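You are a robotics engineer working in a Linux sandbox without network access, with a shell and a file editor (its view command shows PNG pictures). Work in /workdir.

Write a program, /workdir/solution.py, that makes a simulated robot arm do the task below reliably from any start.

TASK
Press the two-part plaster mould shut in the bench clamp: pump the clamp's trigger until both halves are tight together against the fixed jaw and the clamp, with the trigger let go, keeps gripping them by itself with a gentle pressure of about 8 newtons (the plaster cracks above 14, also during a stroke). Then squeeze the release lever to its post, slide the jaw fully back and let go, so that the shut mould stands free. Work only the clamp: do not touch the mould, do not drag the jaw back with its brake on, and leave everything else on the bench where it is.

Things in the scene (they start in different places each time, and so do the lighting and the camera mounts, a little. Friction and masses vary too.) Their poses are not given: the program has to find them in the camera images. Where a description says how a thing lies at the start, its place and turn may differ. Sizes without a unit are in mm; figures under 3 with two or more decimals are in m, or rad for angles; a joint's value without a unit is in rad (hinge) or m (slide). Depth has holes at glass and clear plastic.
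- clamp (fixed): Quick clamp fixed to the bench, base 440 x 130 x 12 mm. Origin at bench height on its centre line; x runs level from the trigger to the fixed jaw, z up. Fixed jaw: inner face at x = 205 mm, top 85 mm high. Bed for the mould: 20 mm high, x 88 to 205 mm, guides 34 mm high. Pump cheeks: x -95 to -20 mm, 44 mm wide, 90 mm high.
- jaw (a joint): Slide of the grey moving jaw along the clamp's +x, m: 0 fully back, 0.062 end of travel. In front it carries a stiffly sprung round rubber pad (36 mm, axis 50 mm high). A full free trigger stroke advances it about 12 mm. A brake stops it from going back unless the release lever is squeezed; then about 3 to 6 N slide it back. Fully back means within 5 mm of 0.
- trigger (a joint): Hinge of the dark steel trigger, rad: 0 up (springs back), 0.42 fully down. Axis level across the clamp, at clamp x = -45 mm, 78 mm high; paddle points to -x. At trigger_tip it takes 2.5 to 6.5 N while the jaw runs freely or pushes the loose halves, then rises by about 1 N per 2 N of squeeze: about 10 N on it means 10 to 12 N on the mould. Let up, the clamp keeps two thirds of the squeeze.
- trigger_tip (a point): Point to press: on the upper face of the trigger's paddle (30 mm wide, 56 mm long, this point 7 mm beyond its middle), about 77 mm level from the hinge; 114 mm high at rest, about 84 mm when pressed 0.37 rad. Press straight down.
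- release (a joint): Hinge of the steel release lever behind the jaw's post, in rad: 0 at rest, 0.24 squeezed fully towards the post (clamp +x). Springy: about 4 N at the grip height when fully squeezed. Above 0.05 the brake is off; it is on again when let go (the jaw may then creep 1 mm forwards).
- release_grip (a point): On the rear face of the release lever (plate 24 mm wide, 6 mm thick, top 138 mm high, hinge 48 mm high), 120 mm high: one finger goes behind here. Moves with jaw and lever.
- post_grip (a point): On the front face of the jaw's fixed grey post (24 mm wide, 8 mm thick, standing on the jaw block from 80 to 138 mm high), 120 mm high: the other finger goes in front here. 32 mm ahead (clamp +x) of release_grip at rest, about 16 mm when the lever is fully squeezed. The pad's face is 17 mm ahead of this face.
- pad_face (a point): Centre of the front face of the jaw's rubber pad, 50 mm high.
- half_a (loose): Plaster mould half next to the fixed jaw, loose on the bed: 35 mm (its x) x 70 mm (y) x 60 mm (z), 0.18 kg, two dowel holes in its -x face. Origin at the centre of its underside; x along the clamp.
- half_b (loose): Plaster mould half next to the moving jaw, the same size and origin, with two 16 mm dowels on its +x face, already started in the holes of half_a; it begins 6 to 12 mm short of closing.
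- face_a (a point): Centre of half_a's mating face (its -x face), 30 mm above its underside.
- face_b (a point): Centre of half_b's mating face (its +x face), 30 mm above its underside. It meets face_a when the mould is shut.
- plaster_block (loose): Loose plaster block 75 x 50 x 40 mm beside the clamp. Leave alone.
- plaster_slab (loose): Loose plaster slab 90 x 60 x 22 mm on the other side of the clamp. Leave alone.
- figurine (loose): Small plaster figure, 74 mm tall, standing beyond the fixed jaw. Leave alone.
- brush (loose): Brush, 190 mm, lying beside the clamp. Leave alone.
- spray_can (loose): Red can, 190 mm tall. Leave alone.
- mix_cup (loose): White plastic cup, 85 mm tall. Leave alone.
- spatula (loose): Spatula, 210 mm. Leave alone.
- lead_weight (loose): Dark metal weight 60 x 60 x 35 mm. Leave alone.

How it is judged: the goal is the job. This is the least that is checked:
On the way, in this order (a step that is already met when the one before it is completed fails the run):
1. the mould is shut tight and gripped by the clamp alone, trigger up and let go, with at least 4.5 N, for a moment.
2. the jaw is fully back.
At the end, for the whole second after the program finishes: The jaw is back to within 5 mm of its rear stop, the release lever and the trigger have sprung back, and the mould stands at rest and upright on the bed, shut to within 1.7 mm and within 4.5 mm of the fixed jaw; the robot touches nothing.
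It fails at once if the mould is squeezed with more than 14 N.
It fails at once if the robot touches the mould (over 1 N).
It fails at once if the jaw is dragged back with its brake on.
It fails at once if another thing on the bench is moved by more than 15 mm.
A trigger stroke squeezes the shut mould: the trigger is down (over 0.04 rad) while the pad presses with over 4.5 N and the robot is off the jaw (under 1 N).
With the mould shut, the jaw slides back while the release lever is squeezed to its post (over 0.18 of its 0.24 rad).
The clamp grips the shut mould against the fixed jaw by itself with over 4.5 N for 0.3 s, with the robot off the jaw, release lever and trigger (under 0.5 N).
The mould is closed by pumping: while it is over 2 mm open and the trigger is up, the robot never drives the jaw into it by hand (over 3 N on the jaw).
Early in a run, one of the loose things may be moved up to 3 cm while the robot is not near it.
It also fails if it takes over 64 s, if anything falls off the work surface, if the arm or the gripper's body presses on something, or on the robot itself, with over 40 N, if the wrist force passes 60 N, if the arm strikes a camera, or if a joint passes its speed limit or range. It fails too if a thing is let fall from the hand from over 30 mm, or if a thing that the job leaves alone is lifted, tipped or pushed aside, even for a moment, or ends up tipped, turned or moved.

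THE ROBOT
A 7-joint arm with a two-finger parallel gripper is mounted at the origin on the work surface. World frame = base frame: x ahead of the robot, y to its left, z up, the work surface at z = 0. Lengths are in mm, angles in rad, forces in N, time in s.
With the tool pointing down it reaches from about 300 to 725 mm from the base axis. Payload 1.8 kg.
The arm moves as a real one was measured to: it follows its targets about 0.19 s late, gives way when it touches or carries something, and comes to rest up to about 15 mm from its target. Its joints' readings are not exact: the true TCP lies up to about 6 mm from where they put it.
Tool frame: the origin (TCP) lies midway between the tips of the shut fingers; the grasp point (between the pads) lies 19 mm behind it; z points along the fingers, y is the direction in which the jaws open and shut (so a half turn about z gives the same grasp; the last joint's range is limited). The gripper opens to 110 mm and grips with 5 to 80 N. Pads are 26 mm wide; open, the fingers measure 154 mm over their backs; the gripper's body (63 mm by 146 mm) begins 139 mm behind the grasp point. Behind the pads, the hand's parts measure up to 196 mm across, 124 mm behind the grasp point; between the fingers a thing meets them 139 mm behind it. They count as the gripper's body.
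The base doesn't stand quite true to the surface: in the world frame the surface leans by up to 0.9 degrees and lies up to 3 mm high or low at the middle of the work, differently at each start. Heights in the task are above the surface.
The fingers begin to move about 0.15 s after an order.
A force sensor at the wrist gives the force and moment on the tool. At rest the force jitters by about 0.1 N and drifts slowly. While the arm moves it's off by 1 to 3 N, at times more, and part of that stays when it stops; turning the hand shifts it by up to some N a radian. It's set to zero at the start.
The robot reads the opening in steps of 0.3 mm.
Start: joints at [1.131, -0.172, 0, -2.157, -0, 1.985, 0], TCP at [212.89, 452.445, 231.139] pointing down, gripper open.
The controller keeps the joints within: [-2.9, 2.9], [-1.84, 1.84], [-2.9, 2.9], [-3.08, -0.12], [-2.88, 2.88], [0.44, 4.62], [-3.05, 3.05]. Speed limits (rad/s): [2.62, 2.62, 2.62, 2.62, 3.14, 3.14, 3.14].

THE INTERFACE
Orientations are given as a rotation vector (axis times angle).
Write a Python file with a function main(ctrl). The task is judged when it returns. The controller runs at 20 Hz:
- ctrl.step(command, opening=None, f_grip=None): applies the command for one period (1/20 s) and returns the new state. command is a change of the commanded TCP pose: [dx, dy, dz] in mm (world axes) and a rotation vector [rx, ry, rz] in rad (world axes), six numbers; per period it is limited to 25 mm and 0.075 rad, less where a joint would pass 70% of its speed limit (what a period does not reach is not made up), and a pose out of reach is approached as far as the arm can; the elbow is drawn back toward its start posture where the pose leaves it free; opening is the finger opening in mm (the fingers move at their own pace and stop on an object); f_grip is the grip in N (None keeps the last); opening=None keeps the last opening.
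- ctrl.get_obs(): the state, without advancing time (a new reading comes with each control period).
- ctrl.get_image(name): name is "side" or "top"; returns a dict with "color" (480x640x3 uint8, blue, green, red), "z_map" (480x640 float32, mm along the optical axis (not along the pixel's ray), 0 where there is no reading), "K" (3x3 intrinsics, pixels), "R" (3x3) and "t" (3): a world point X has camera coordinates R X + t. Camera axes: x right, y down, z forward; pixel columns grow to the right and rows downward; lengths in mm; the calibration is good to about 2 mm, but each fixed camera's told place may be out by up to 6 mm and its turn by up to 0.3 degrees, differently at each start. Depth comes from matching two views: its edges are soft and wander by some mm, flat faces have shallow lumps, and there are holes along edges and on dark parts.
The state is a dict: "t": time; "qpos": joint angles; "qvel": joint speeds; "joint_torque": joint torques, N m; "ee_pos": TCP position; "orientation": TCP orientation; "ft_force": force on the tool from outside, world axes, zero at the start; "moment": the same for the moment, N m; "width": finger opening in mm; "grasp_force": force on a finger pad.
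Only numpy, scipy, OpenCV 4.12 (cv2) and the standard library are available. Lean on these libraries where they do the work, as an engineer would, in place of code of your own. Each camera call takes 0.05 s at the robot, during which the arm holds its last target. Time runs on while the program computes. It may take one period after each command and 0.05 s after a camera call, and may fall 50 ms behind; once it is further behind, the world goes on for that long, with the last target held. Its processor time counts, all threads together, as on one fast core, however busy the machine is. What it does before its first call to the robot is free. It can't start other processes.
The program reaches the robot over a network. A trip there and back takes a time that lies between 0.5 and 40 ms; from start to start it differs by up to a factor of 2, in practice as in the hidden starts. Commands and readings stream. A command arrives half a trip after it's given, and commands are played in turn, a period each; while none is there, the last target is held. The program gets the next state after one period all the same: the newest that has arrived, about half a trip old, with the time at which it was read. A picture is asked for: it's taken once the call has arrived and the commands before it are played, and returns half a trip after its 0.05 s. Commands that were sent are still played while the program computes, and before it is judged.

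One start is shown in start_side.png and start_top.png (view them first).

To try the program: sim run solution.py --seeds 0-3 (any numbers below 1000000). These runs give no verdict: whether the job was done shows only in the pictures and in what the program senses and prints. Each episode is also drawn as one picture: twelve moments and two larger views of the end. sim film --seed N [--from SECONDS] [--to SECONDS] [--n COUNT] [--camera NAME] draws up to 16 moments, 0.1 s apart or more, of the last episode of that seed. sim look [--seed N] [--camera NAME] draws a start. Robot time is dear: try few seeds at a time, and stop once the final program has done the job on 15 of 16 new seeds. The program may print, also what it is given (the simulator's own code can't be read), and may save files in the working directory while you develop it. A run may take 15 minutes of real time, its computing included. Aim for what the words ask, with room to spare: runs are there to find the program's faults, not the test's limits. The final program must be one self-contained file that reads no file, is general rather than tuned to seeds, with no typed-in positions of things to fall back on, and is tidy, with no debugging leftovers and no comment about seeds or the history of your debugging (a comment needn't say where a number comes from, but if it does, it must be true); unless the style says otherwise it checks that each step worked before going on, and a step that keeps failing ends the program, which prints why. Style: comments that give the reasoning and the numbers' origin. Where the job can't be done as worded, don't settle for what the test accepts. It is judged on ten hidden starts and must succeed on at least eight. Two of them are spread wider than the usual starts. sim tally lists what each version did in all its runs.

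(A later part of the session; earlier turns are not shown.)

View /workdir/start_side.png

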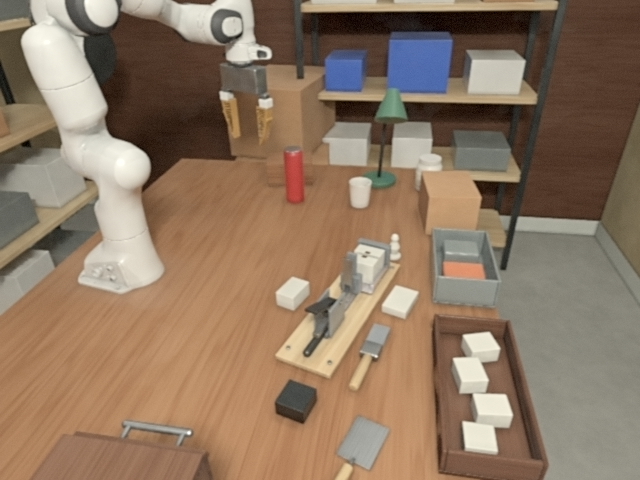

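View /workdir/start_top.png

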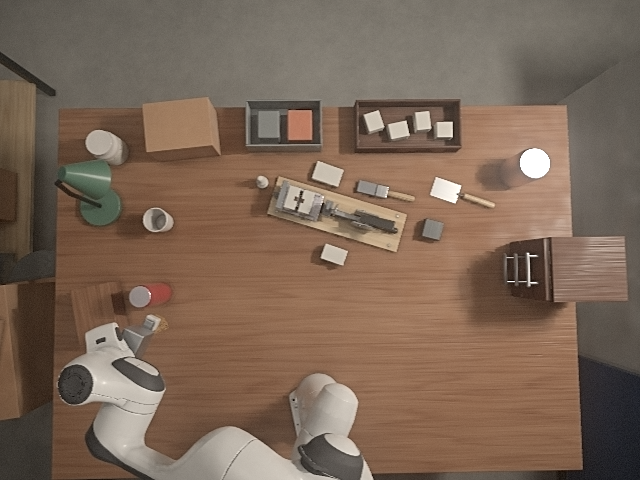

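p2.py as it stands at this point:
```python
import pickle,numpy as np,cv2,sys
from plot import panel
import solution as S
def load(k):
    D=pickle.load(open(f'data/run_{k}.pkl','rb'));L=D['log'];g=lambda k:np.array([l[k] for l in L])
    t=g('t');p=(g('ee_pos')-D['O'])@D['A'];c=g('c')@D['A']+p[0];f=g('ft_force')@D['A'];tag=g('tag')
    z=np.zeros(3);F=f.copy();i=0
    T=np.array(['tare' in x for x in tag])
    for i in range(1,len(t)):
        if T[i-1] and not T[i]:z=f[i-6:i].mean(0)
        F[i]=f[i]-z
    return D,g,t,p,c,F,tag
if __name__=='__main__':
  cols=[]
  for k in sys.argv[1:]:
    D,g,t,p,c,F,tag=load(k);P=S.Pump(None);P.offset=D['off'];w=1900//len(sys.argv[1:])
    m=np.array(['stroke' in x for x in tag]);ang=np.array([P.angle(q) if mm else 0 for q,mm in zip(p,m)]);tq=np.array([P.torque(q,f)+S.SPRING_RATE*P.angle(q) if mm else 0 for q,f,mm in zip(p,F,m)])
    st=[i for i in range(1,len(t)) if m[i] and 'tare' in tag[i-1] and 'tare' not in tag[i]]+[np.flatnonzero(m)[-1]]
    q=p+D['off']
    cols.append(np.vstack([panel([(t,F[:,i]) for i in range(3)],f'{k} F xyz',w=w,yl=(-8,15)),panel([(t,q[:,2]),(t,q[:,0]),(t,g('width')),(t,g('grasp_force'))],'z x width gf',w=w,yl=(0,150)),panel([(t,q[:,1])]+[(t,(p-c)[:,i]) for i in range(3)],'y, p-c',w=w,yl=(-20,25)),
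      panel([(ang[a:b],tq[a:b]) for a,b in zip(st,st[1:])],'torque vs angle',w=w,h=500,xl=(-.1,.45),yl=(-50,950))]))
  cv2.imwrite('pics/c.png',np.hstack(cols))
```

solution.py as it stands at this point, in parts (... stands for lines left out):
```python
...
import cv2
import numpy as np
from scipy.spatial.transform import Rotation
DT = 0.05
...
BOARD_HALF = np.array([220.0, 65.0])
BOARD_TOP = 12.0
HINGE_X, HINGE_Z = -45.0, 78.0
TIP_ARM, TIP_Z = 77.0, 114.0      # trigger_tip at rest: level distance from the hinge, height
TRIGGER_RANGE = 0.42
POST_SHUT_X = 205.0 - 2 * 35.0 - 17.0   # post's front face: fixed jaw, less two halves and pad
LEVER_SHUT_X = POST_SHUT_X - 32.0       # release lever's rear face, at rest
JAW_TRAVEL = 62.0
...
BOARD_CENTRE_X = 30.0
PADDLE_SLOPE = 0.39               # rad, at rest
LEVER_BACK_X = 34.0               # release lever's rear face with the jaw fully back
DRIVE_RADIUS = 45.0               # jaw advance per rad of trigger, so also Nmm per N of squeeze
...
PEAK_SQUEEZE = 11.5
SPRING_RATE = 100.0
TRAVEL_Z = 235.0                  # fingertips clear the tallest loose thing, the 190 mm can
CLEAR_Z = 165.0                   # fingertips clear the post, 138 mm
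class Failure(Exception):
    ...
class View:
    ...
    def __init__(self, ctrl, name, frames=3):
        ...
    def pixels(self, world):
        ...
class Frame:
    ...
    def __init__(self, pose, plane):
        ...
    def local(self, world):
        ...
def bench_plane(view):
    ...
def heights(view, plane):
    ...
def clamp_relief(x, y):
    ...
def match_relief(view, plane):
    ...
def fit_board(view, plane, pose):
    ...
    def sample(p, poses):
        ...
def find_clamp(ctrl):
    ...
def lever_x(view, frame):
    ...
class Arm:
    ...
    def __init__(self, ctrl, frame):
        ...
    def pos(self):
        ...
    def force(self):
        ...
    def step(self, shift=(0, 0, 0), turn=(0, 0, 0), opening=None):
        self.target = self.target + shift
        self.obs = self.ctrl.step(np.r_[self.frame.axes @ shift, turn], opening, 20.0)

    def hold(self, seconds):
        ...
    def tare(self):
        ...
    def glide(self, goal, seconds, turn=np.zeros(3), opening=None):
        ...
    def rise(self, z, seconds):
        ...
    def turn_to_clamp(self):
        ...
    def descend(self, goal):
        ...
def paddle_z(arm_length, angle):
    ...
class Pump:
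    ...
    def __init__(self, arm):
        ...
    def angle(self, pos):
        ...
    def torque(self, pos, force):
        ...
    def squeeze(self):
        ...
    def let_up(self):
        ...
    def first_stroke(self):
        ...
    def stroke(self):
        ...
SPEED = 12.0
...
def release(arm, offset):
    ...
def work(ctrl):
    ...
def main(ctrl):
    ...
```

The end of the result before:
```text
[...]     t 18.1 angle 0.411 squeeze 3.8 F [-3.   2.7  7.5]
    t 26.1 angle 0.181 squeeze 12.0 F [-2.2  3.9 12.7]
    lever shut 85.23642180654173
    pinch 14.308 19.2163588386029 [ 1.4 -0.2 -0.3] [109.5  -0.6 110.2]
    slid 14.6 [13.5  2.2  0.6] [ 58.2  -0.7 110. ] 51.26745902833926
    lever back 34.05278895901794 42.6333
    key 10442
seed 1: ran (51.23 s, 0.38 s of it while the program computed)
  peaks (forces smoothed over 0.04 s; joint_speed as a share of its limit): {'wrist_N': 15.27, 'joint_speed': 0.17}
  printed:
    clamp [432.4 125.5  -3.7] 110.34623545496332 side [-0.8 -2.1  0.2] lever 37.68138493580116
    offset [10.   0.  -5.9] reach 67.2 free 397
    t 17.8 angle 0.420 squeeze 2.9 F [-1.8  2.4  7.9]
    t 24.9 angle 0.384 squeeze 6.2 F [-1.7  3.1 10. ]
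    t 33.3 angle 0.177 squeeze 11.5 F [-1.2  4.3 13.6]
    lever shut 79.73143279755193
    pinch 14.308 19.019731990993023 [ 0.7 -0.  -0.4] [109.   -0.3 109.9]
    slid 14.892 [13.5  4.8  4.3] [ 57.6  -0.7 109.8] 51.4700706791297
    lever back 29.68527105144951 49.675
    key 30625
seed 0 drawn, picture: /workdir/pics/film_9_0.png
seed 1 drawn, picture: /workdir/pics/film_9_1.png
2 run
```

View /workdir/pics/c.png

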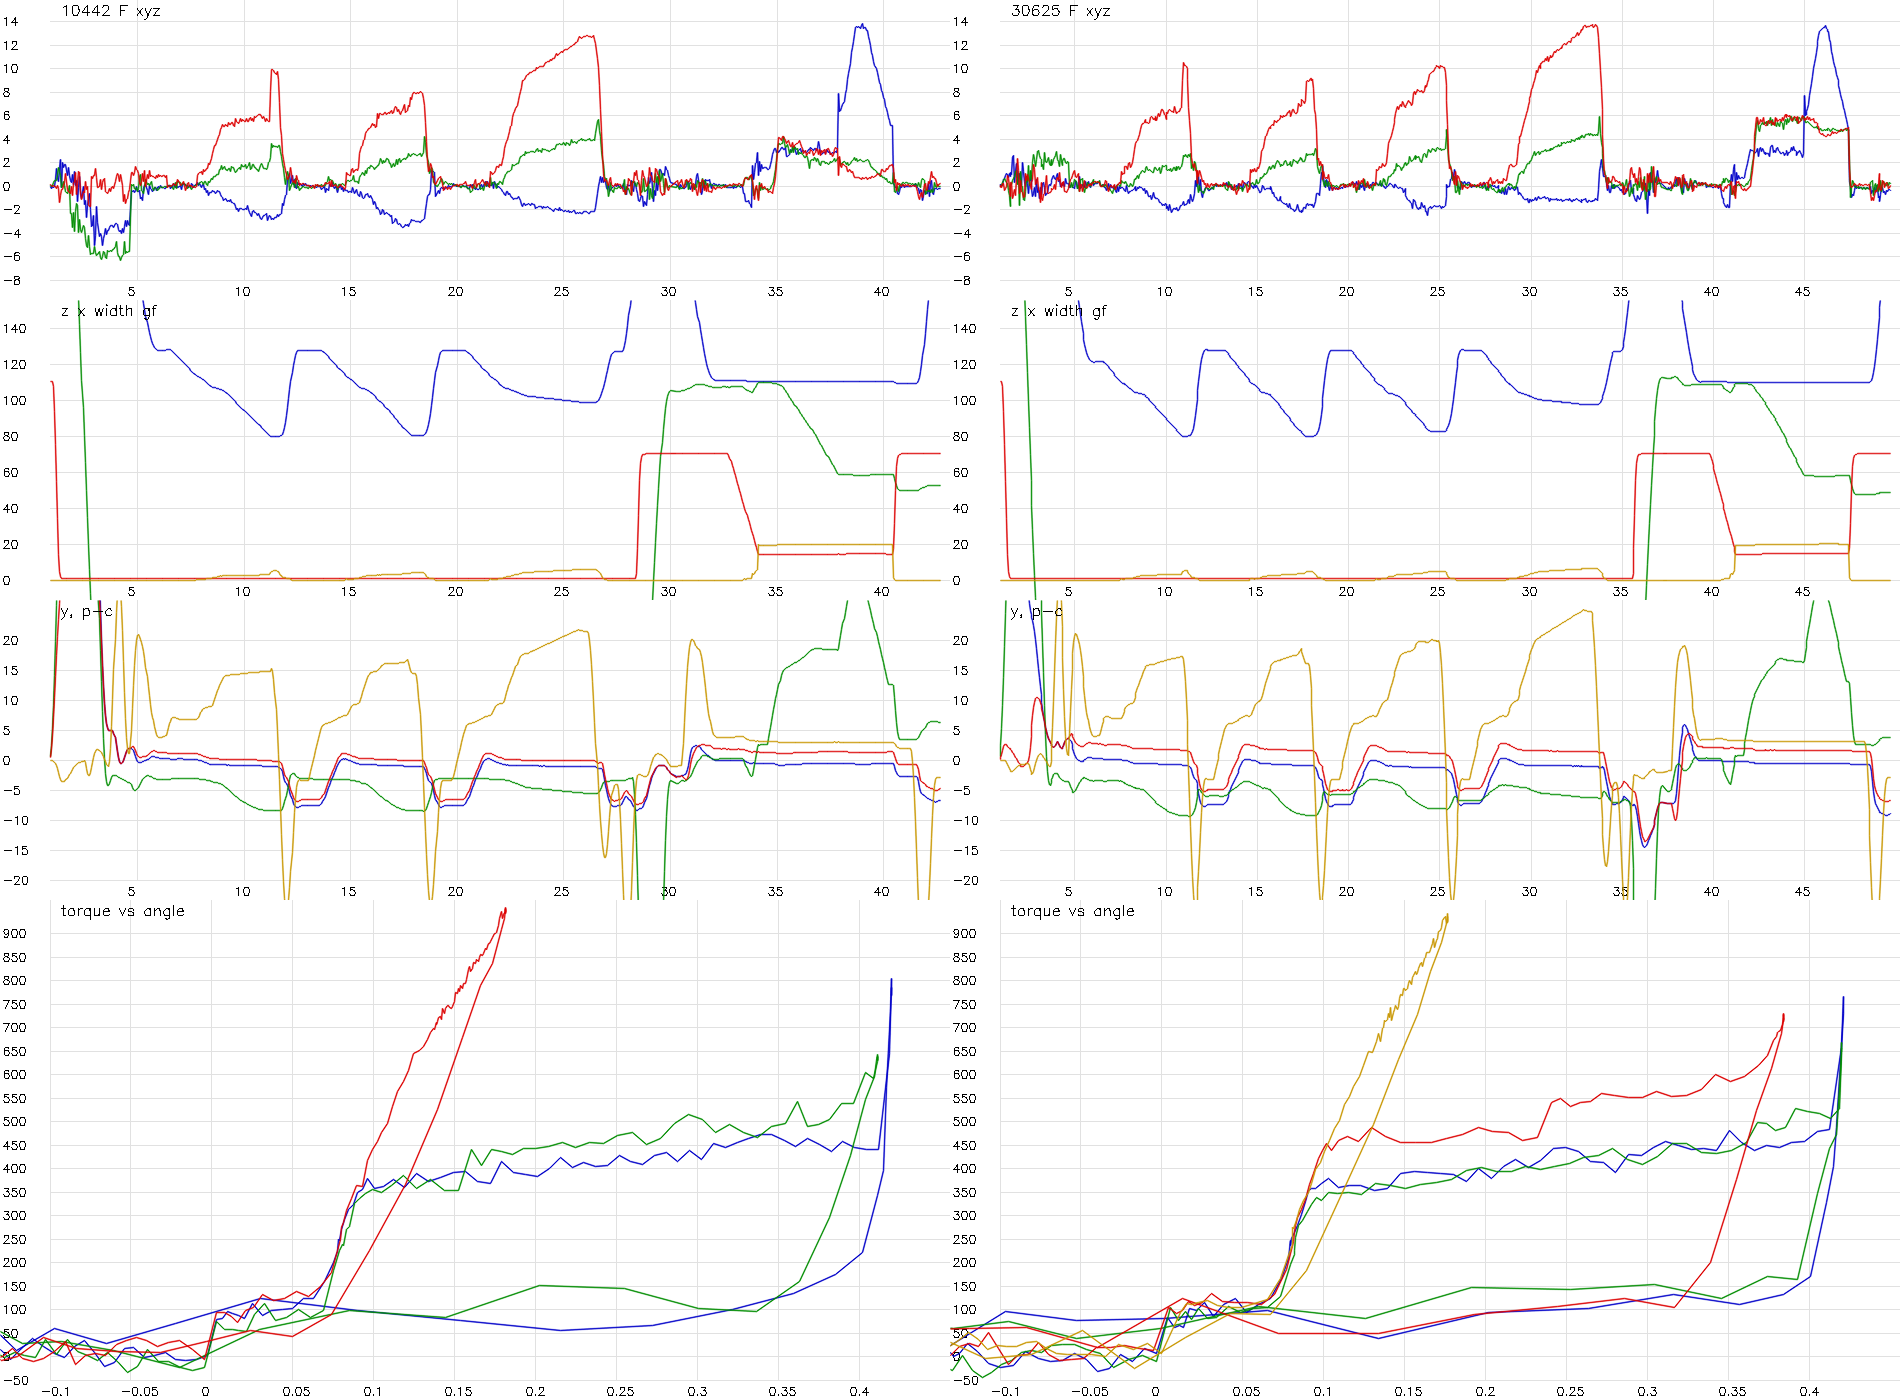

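```bash
cd /workdir; cat > ex2.py <<'E'

def work(ctrl):
    frame, side_frame, lever = find_clamp(ctrl)
    print('lever',lever)
    arm = Arm(ctrl, frame)
    press = np.array([HINGE_X - TIP_ARM, 0.0, TRAVEL_Z])
    arm.glide(press, 2.5, arm.turn_to_clamp(), opening=0.0)
    arm.glide(np.r_[press[:2], CLEAR_Z + 15], 0.7, arm.turn_to_clamp())
    arm.tare()
    arm.descend(np.r_[press[:2], TIP_Z + 14])
    pump = Pump(arm)
    pump.first_stroke()
    def xstroke(sp,lim,end=.37,slow_up=False):
        arm.tare()
        while pump.angle(arm.pos)<end and pump.torque(arm.pos,arm.force)<lim:
            arm.step([0,0,-sp(pump.angle(arm.pos))*DT])
        arm.hold(.6)
        if slow_up:
            while pump.angle(arm.pos)>.03: arm.step([0,0,10*DT])
        pump.let_up()
    if lever<45:
        print('lever',lever_x(View(ctrl,'side'),side_frame))
        xstroke(lambda a:14 if a<.1 else 2.5 if a<.2 else 25 if a<.3 else 2.5,600)
        print('lever',lever_x(View(ctrl,'side'),side_frame))
        xstroke(lambda a:14 if a<.08 else 4,740,.40)
        print('lever',lever_x(View(ctrl,'side'),side_frame))
        return
    xstroke(lambda a:14,600,.3)
    xstroke(lambda a:14 if a<.07 else 4,780,slow_up=True)
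    xstroke(lambda a:14 if a<.07 else 4,800,slow_up=True)
    arm.rise(CLEAR_Z + 15, 0.7)
    arm.glide(np.array([POST_SHUT_X - 11.0, 0, CLEAR_Z + 15]), 1.5, opening=70.0)
    arm.tare()
    arm.descend(np.array([POST_SHUT_X - 11.0, 0.0, 112.0]) - pump.offset)
    arm.tare()
    for opening in np.r_[np.arange(70, 8, -2.0), [0] * 10]: arm.step(opening=opening)
    s=arm.pos[0]
    while arm.pos[0]>s-6: arm.step([-15*DT,0,0])
    while arm.force[0]>-12.5 and arm.obs['t']<62: arm.step([8*DT,0,0])
    arm.hold(.3)
    while arm.pos[0]>s-4 and arm.obs['t']<63.5: arm.step([-15*DT,0,0])
E
cat solution.py ex2.py wrap.py > dev.py; sim run dev.py --seeds 0-1; python3 p2.py 10442 30625
cat > p3.py <<'E'
from p2 import *
D,g,t,p,c,F,tag=load(10442);m=(g('width')<16)&(g('width')>10)&(t>20)
cv2.imwrite('pics/d.png',panel([(p[m,0]+D['off'][0],F[m,0])],'Fx vs x',w=1200,h=600))
E
python3 p3.py
```

View /workdir/pics/c.png

View /workdir/pics/d.png

```text
seed 0: ran (64.83 s, 0.39 s of it while the program computed)
  peaks (forces smoothed over 0.04 s; joint_speed as a share of its limit): {'wrist_N': 14.17, 'joint_speed': 0.28}
  printed:
    lever 54.31306517418333
    offset [1.4 0.  0.5] reach 75.7 free 392
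    key 10442
seed 1: ran (35.21 s, 0.38 s of it while the program computed)
  peaks (forces smoothed over 0.04 s; joint_speed as a share of its limit): {'wrist_N': 10.74, 'joint_speed': 0.17}
  printed:
    lever 37.68138493580116
    offset [10.   0.  -5.9] reach 67.3 free 389
    lever 39.383558182032544
    lever 43.52907070075874
    lever 77.66402728589769
    key 30625
seed 0 drawn, picture: /workdir/pics/film_11_0.png
seed 1 drawn, picture: /workdir/pics/film_11_1.png
2 run
```

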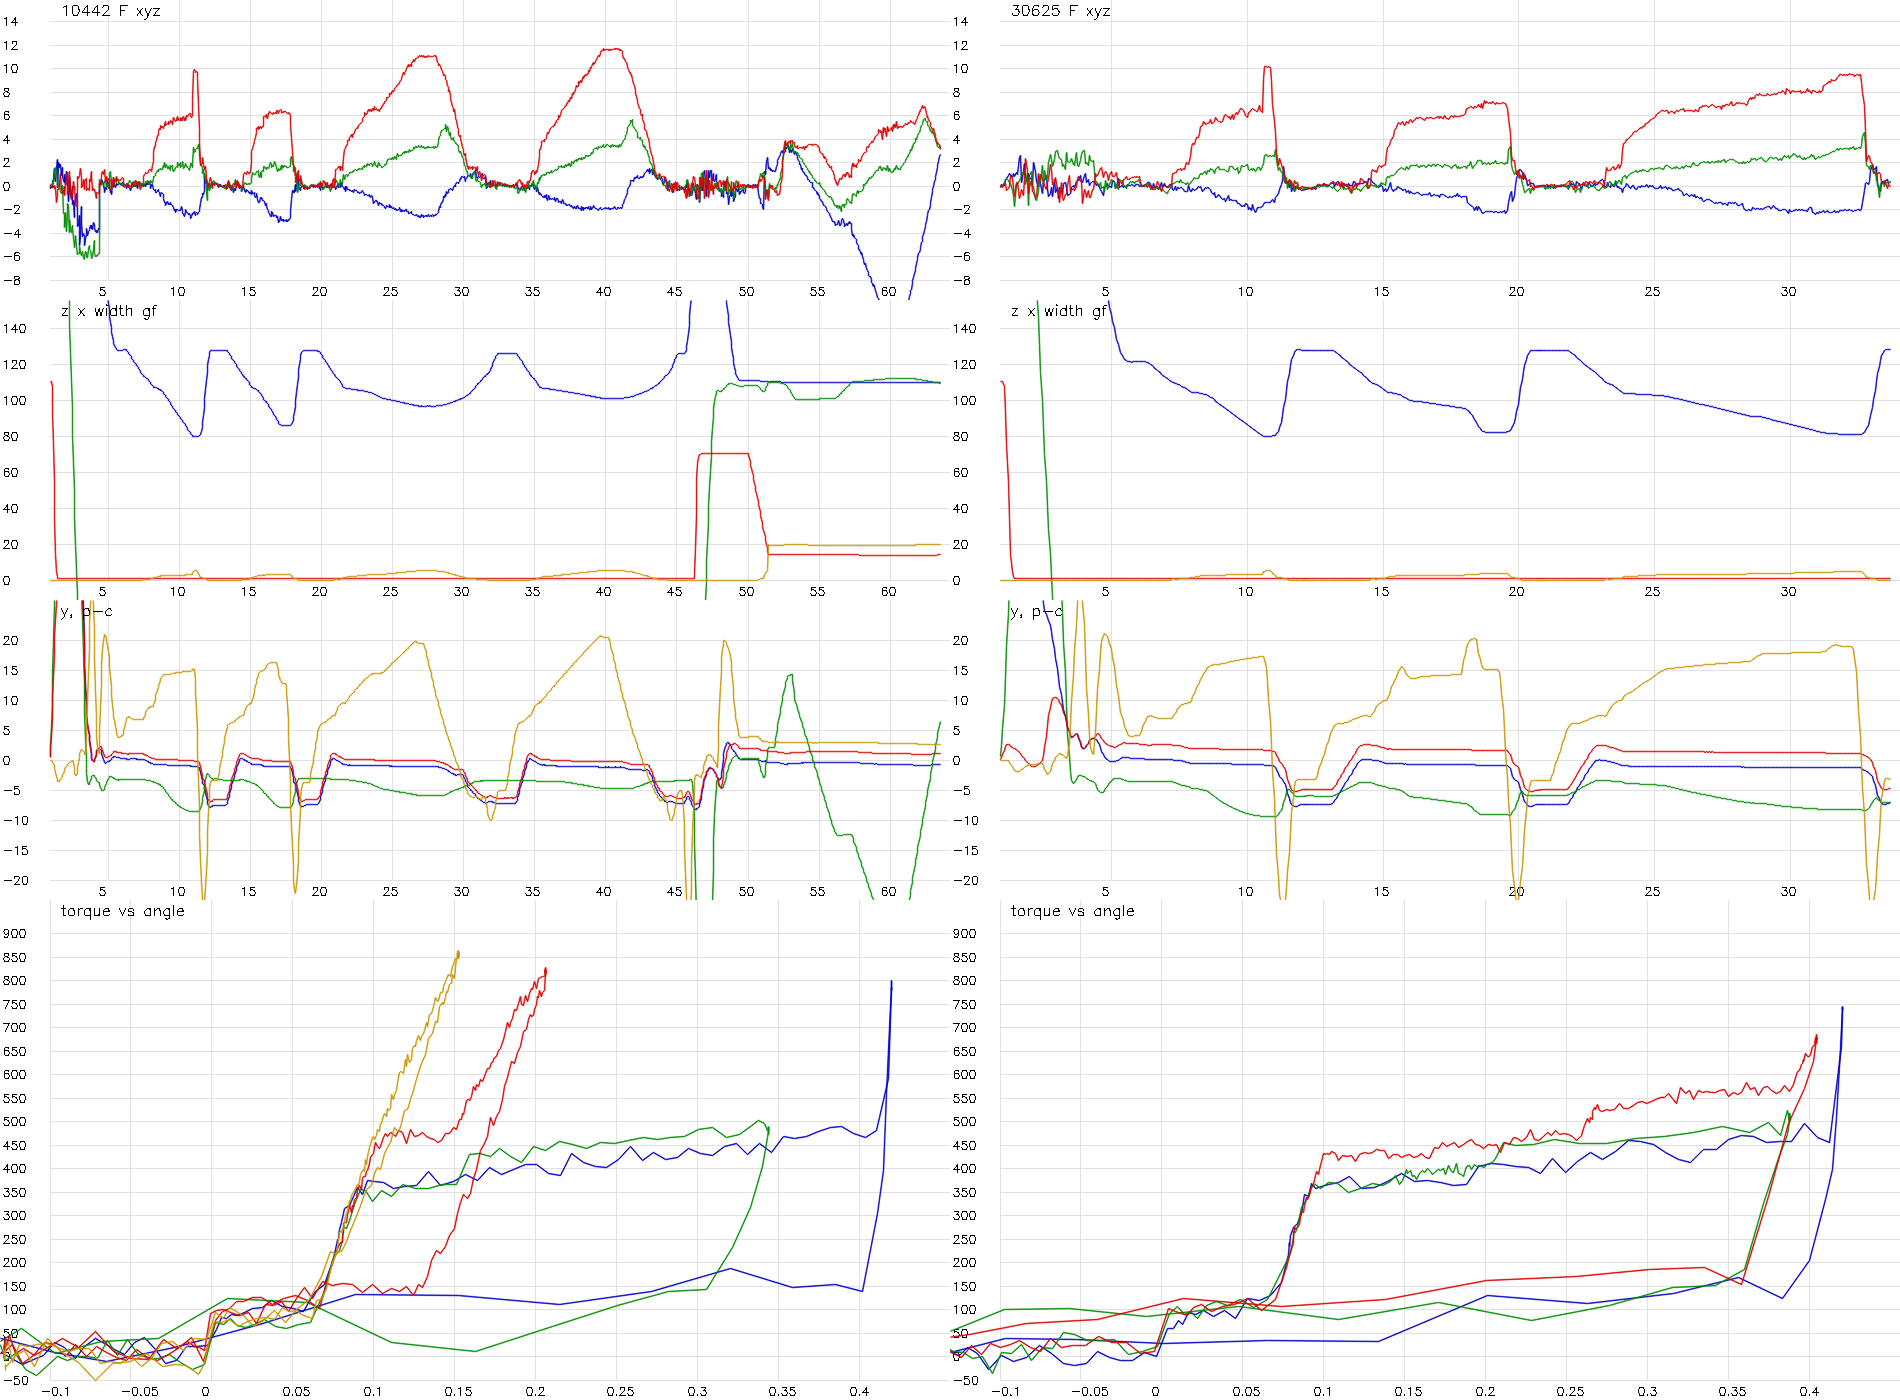

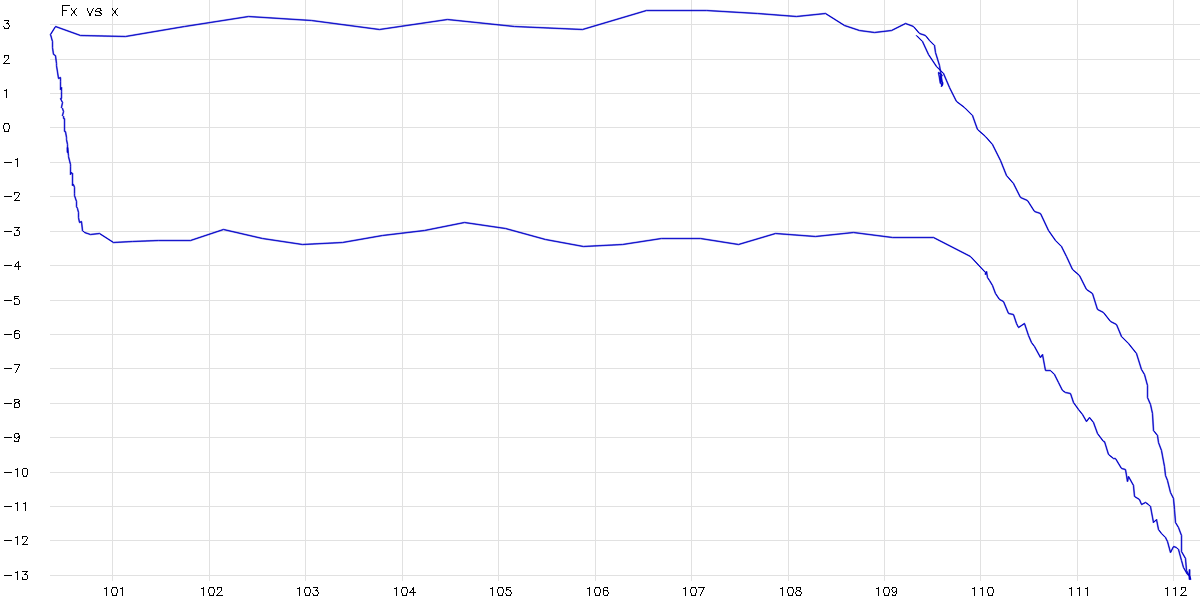

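```bash
cd /workdir; cat > p4.py <<'E'
from p2 import *
D,g,t,p,c,F,tag=load(10442);P=S.Pump(None);P.offset=D['off']
with np.errstate(all='ignore'):
  ang=np.array([P.angle(q) for q in p]);tq=np.array([P.torque(q,f)+S.SPRING_RATE*P.angle(q) for q,f in zip(p,F)])
for n,a,b,lo,hi in(('windup',21,23.5,200,430),('virgin',23.5,27.5,520,800),('unload',28,31,220,780),('reload lo',35,40,200,430),('reload mid',35,40,430,650),('reload hi',35,40,650,850),('unload hi',41,44,520,800),('unload lo',41,44,220,520)):
    m=(t>a)&(t<b)&(tq>lo)&(tq<hi);k=np.polyfit(tq[m],ang[m],1);print(n,m.sum(),1/k[0],np.polyval(k,[150,475,820]))
E
python3 p4.py
cat > ex3.py <<'E'

def work(ctrl):
    frame, side_frame, lever = find_clamp(ctrl)
    arm = Arm(ctrl, frame)
    press = np.array([HINGE_X - TIP_ARM, 0.0, TRAVEL_Z])
    arm.glide(press, 2.5, arm.turn_to_clamp(), opening=0.0)
    arm.glide(np.r_[press[:2], CLEAR_Z + 15], 0.7, arm.turn_to_clamp())
    arm.tare()
    arm.descend(np.r_[press[:2], TIP_Z + 14])
    pump = Pump(arm)
    pump.first_stroke()
    def xstroke(sp,lim,end=.37):
        arm.tare();r=[0,0]
        while pump.angle(arm.pos)<end and np.mean(r[-2:])<lim:
            arm.step([0,0,-sp(r[-1])*DT]);r.append(pump.torque(arm.pos,arm.force))
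        f=arm.hold(.4);print('peak torque',pump.torque(arm.pos,f)+100*pump.angle(arm.pos),pump.angle(arm.pos),f,arm.obs['t'])
        pump.let_up()
    def touch():
        arm.rise(CLEAR_Z, 0.5)
        arm.glide(np.array([135, 0, CLEAR_Z]), 1.3)
        arm.tare()
        arm.descend(np.array([135, 0.0, 128.0]) - pump.offset)
        arm.tare();r=[];s=arm.target[0]
        while arm.force[0]<2.2 and arm.target[0]>100:
            arm.step([-(14 if arm.pos[0]+pump.offset[0]>126 else 5)*DT,0,0]);r.append((arm.pos[0]+pump.offset[0],arm.force[0],arm.pos[2]))
        print(np.round(r[-16:],2).T,arm.obs['t'],arm.obs['width'])
        arm.glide(arm.target+[22,0,0],.4);arm.rise(CLEAR_Z, 0.5)
    xstroke(lambda a:16,600,.3)
    xstroke(lambda a:14 if a<330 else 4,540)
    touch()
    arm.glide(np.r_[press[:2], CLEAR_Z], 1.3);arm.tare();arm.descend(np.r_[press[:2], TIP_Z + 14])
    xstroke(lambda a:14 if a<600 else 4,810)
    touch()
E
cat solution.py ex3.py wrap.py > dev.py; sim run dev.py --seeds 0; python3 p2.py 10442
```

View /workdir/pics/c.png

```text
windup 28 9235.15779850568 [0.06861273 0.10380433 0.14116157]
virgin 41 6338.684910027066 [0.09719849 0.14847096 0.20289865]
unload 39 9229.476694064286 [0.13551439 0.17072765 0.20810789]
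reload lo 30 9664.524893235168 [0.06758969 0.10121783 0.13691539]
reload mid 30 8059.804881370534 [0.06159986 0.10192342 0.14472843]
reload hi 30 7360.142546984079 [0.05663389 0.10079065 0.14766474]
unload hi 22 10008.763826363209 [0.08265544 0.11512698 0.14959677]
unload lo 18 7388.300162888703 [0.06911363 0.1131021  0.15979755]
seed 0: ran (46.73 s, 0.39 s of it while the program computed)
  peaks (forces smoothed over 0.04 s; joint_speed as a share of its limit): {'wrist_N': 11.19, 'joint_speed': 0.28}
  printed:
    offset [1.4 0.  0.5] reach 75.7 free 392
    peak torque 496.4457488598645 0.35535216519747315 [-2.79272163  1.78720789  6.40084256] 16.8
    peak torque 578.2741896137525 0.16135037652034548 [-1.57184684  2.57229432  7.90647558] 23.65
    [[ 1.3337e+02  1.3274e+02  1.3210e+02  1.3144e+02  1.3080e+02  1.3016e+02
       1.2954e+02  1.2892e+02  1.2830e+02  1.2774e+02  1.2751e+02  1.2760e+02
       1.2768e+02  1.2755e+02  1.2740e+02  1.2737e+02]
     [ 1.8000e-01 -2.1000e-01 -4.7000e-01 -1.7000e-01 -2.3000e-01  1.3000e-01
      -2.2000e-01  2.0000e-02  3.3000e-01  6.4000e-01  1.2500e+00  1.1700e+00
       9.6000e-01  1.6000e+00  1.9900e+00  2.3100e+00]
     [ 1.2551e+02  1.2542e+02  1.2529e+02  1.2512e+02  1.2493e+02  1.2470e+02
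       1.2450e+02  1.2429e+02  1.2409e+02  1.2389e+02  1.2377e+02  1.2373e+02
       1.2372e+02  1.2370e+02  1.2368e+02  1.2365e+02]] 29.85 0.584
    peak torque 855.509061837193 0.16555261006610714 [-1.33392269  3.29518423 10.86059817] 38.2
    [[132.28 131.64 130.99 130.35 129.73 129.11 128.51 128.1  128.1  128.22
      128.17 127.99 127.93 127.94 127.88 127.81]
     [ -0.21  -0.14  -0.22  -0.17  -0.26  -0.57  -0.68   0.67   0.95   0.69
        0.82   1.33   1.61   1.7    2.06   2.35]
     [125.28 125.12 124.92 124.7  124.5  124.29 124.09 123.92 123.84 123.84
      123.83 123.8  123.78 123.75 123.73 123.72]] 44.5 0.584
    key 10442
seed 0 drawn, picture: /workdir/pics/film_12_0.png
1 run
```

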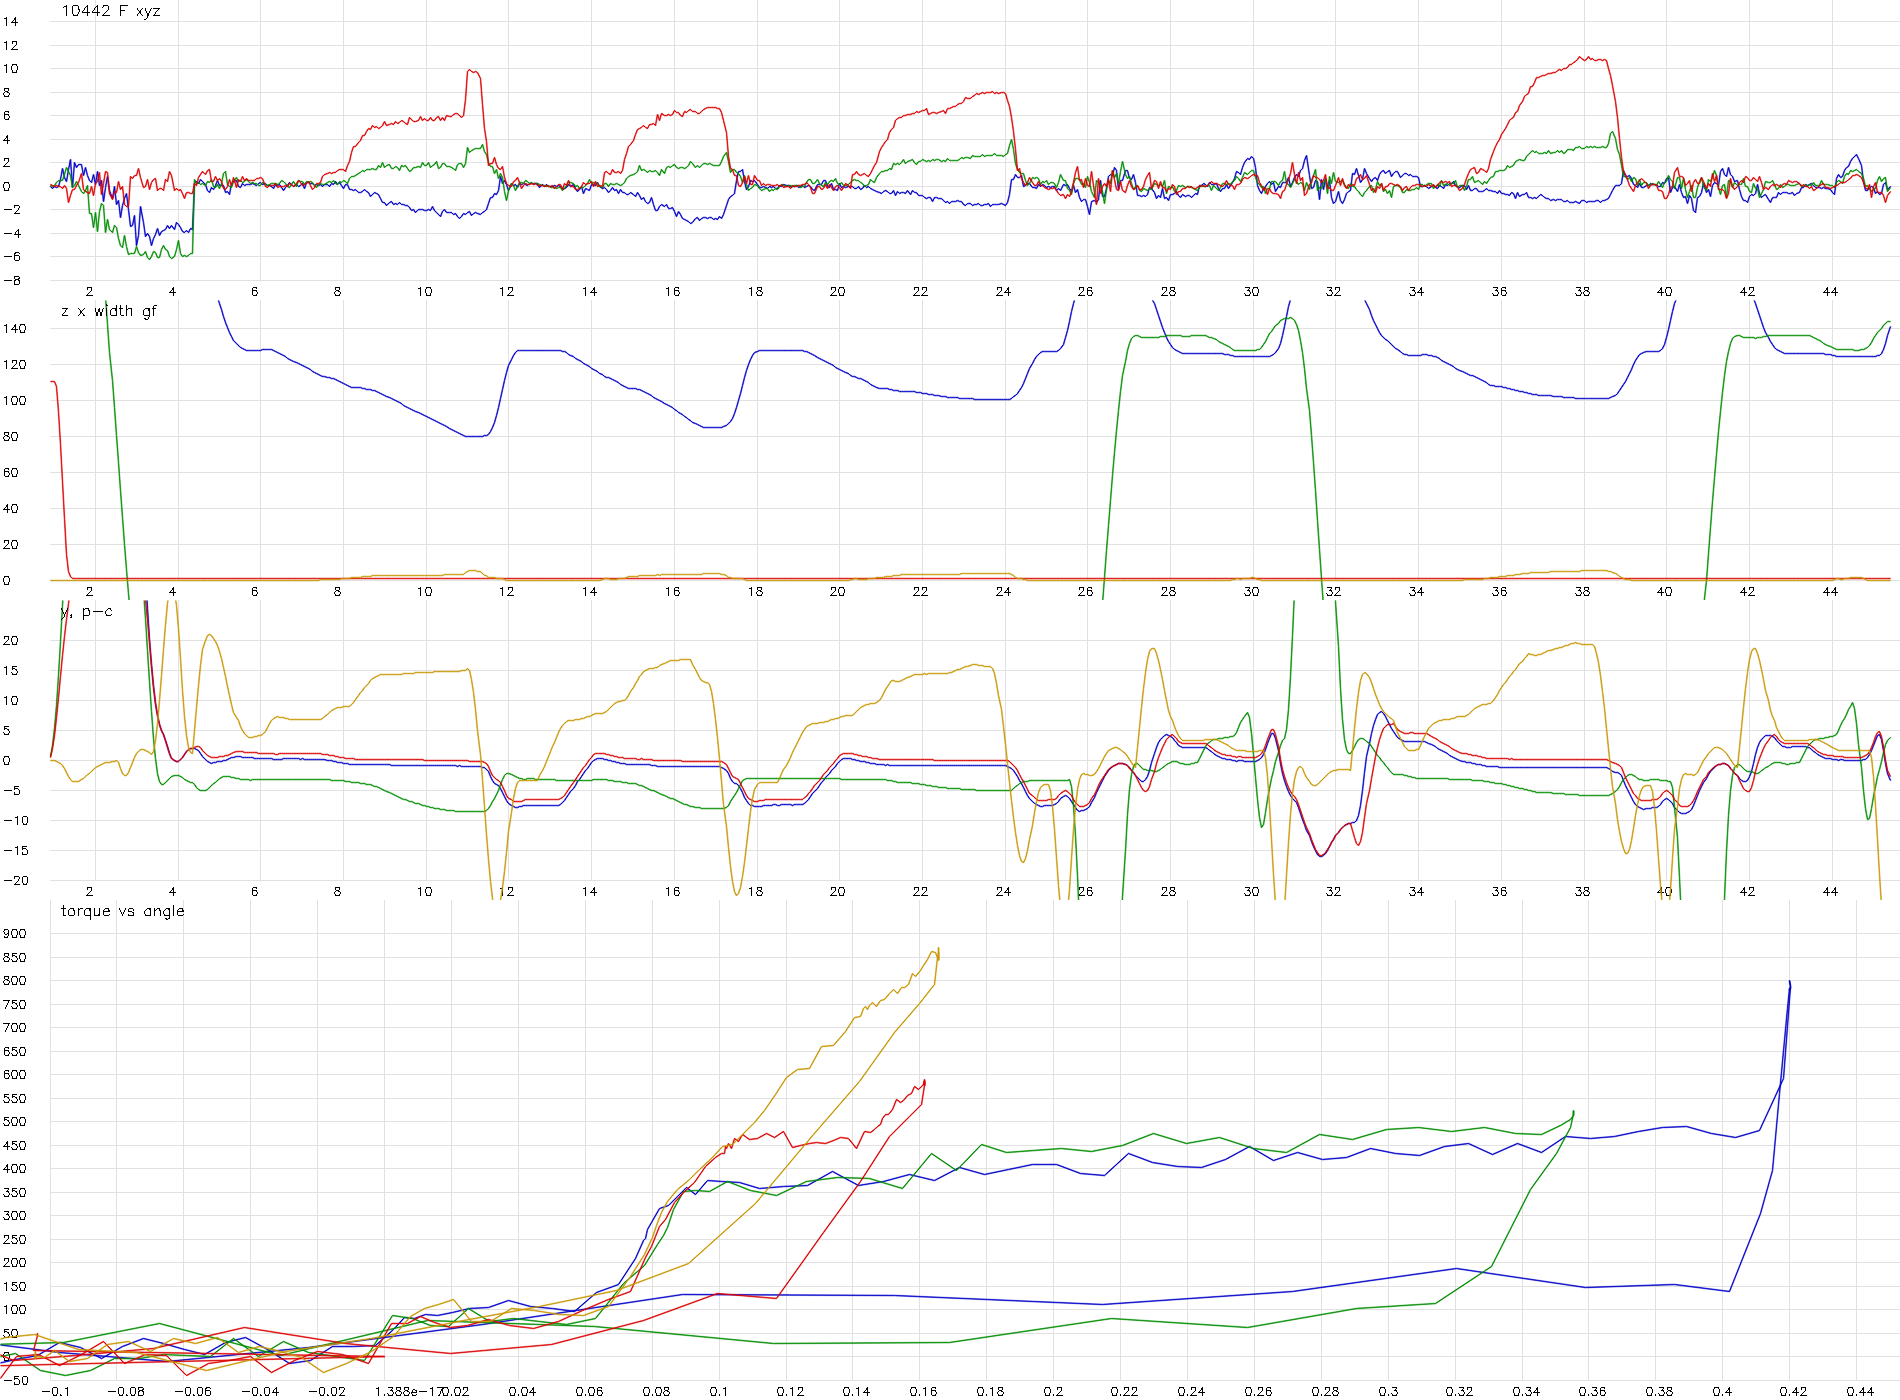

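```bash
cd /workdir; cat > ex4.py <<'E'

def work(ctrl):
    frame, side_frame, lever = find_clamp(ctrl)
    arm = Arm(ctrl, frame)
    g=np.array([lever+28+7,0,TRAVEL_Z])
    turn=lambda:(Rotation.from_matrix(frame.axes@np.diag([1,-1,-1.]))*Rotation.from_rotvec(arm.obs['orientation']).inv()).as_rotvec()
    arm.glide(g, 2.5, turn(), opening=60.0);arm.hold(.3)
    arm.glide(np.r_[g[:2], CLEAR_Z + 15], 0.7, turn())
    arm.tare()
    arm.descend(np.r_[g[:2], 112])
    arm.tare()
    pump=Pump(arm);pump.free_torque=0;ctrl.pump=pump
    for o in np.arange(60,10,-2.):arm.step(opening=o)
    arm.hold(.5)
    while arm.force[0]>-15 and arm.obs['t']<30: arm.step([8*DT,0,0])
    arm.hold(.3)
    while arm.force[0]<0 and arm.obs['t']<38: arm.step([-10*DT,0,0])
E
cat solution.py ex4.py wrap.py | sed 's/opening, 20.0)/opening, 45.0)/' > dev.py; sim run dev.py --seeds 0
cat > p3.py <<'E'
from p2 import *
D,g,t,p,c,F,tag=load(10442);m=(g('width')<27)&(t>6);print(g('width')[m][[3,-1]])
cv2.imwrite('pics/d.png',np.vstack([panel([(p[m,0],F[m,i]) for i in range(3)],'F vs x',w=1600,h=600),panel([(p[m,0],F[m,0])],'Fx vs x',w=1600,h=600,xl=(p[m,0].max()-6,p[m,0].max()+.3))]))
E
python3 p3.py
```

View /workdir/pics/d.png

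```text
seed 0: ran (22.57 s, 0.39 s of it while the program computed)
  peaks (forces smoothed over 0.04 s; joint_speed as a share of its limit): {'wrist_N': 16.3, 'joint_speed': 0.2}
  printed:
    key 10442
seed 0 drawn, picture: /workdir/pics/film_13_0.png
1 run
[21.316 21.316]
```

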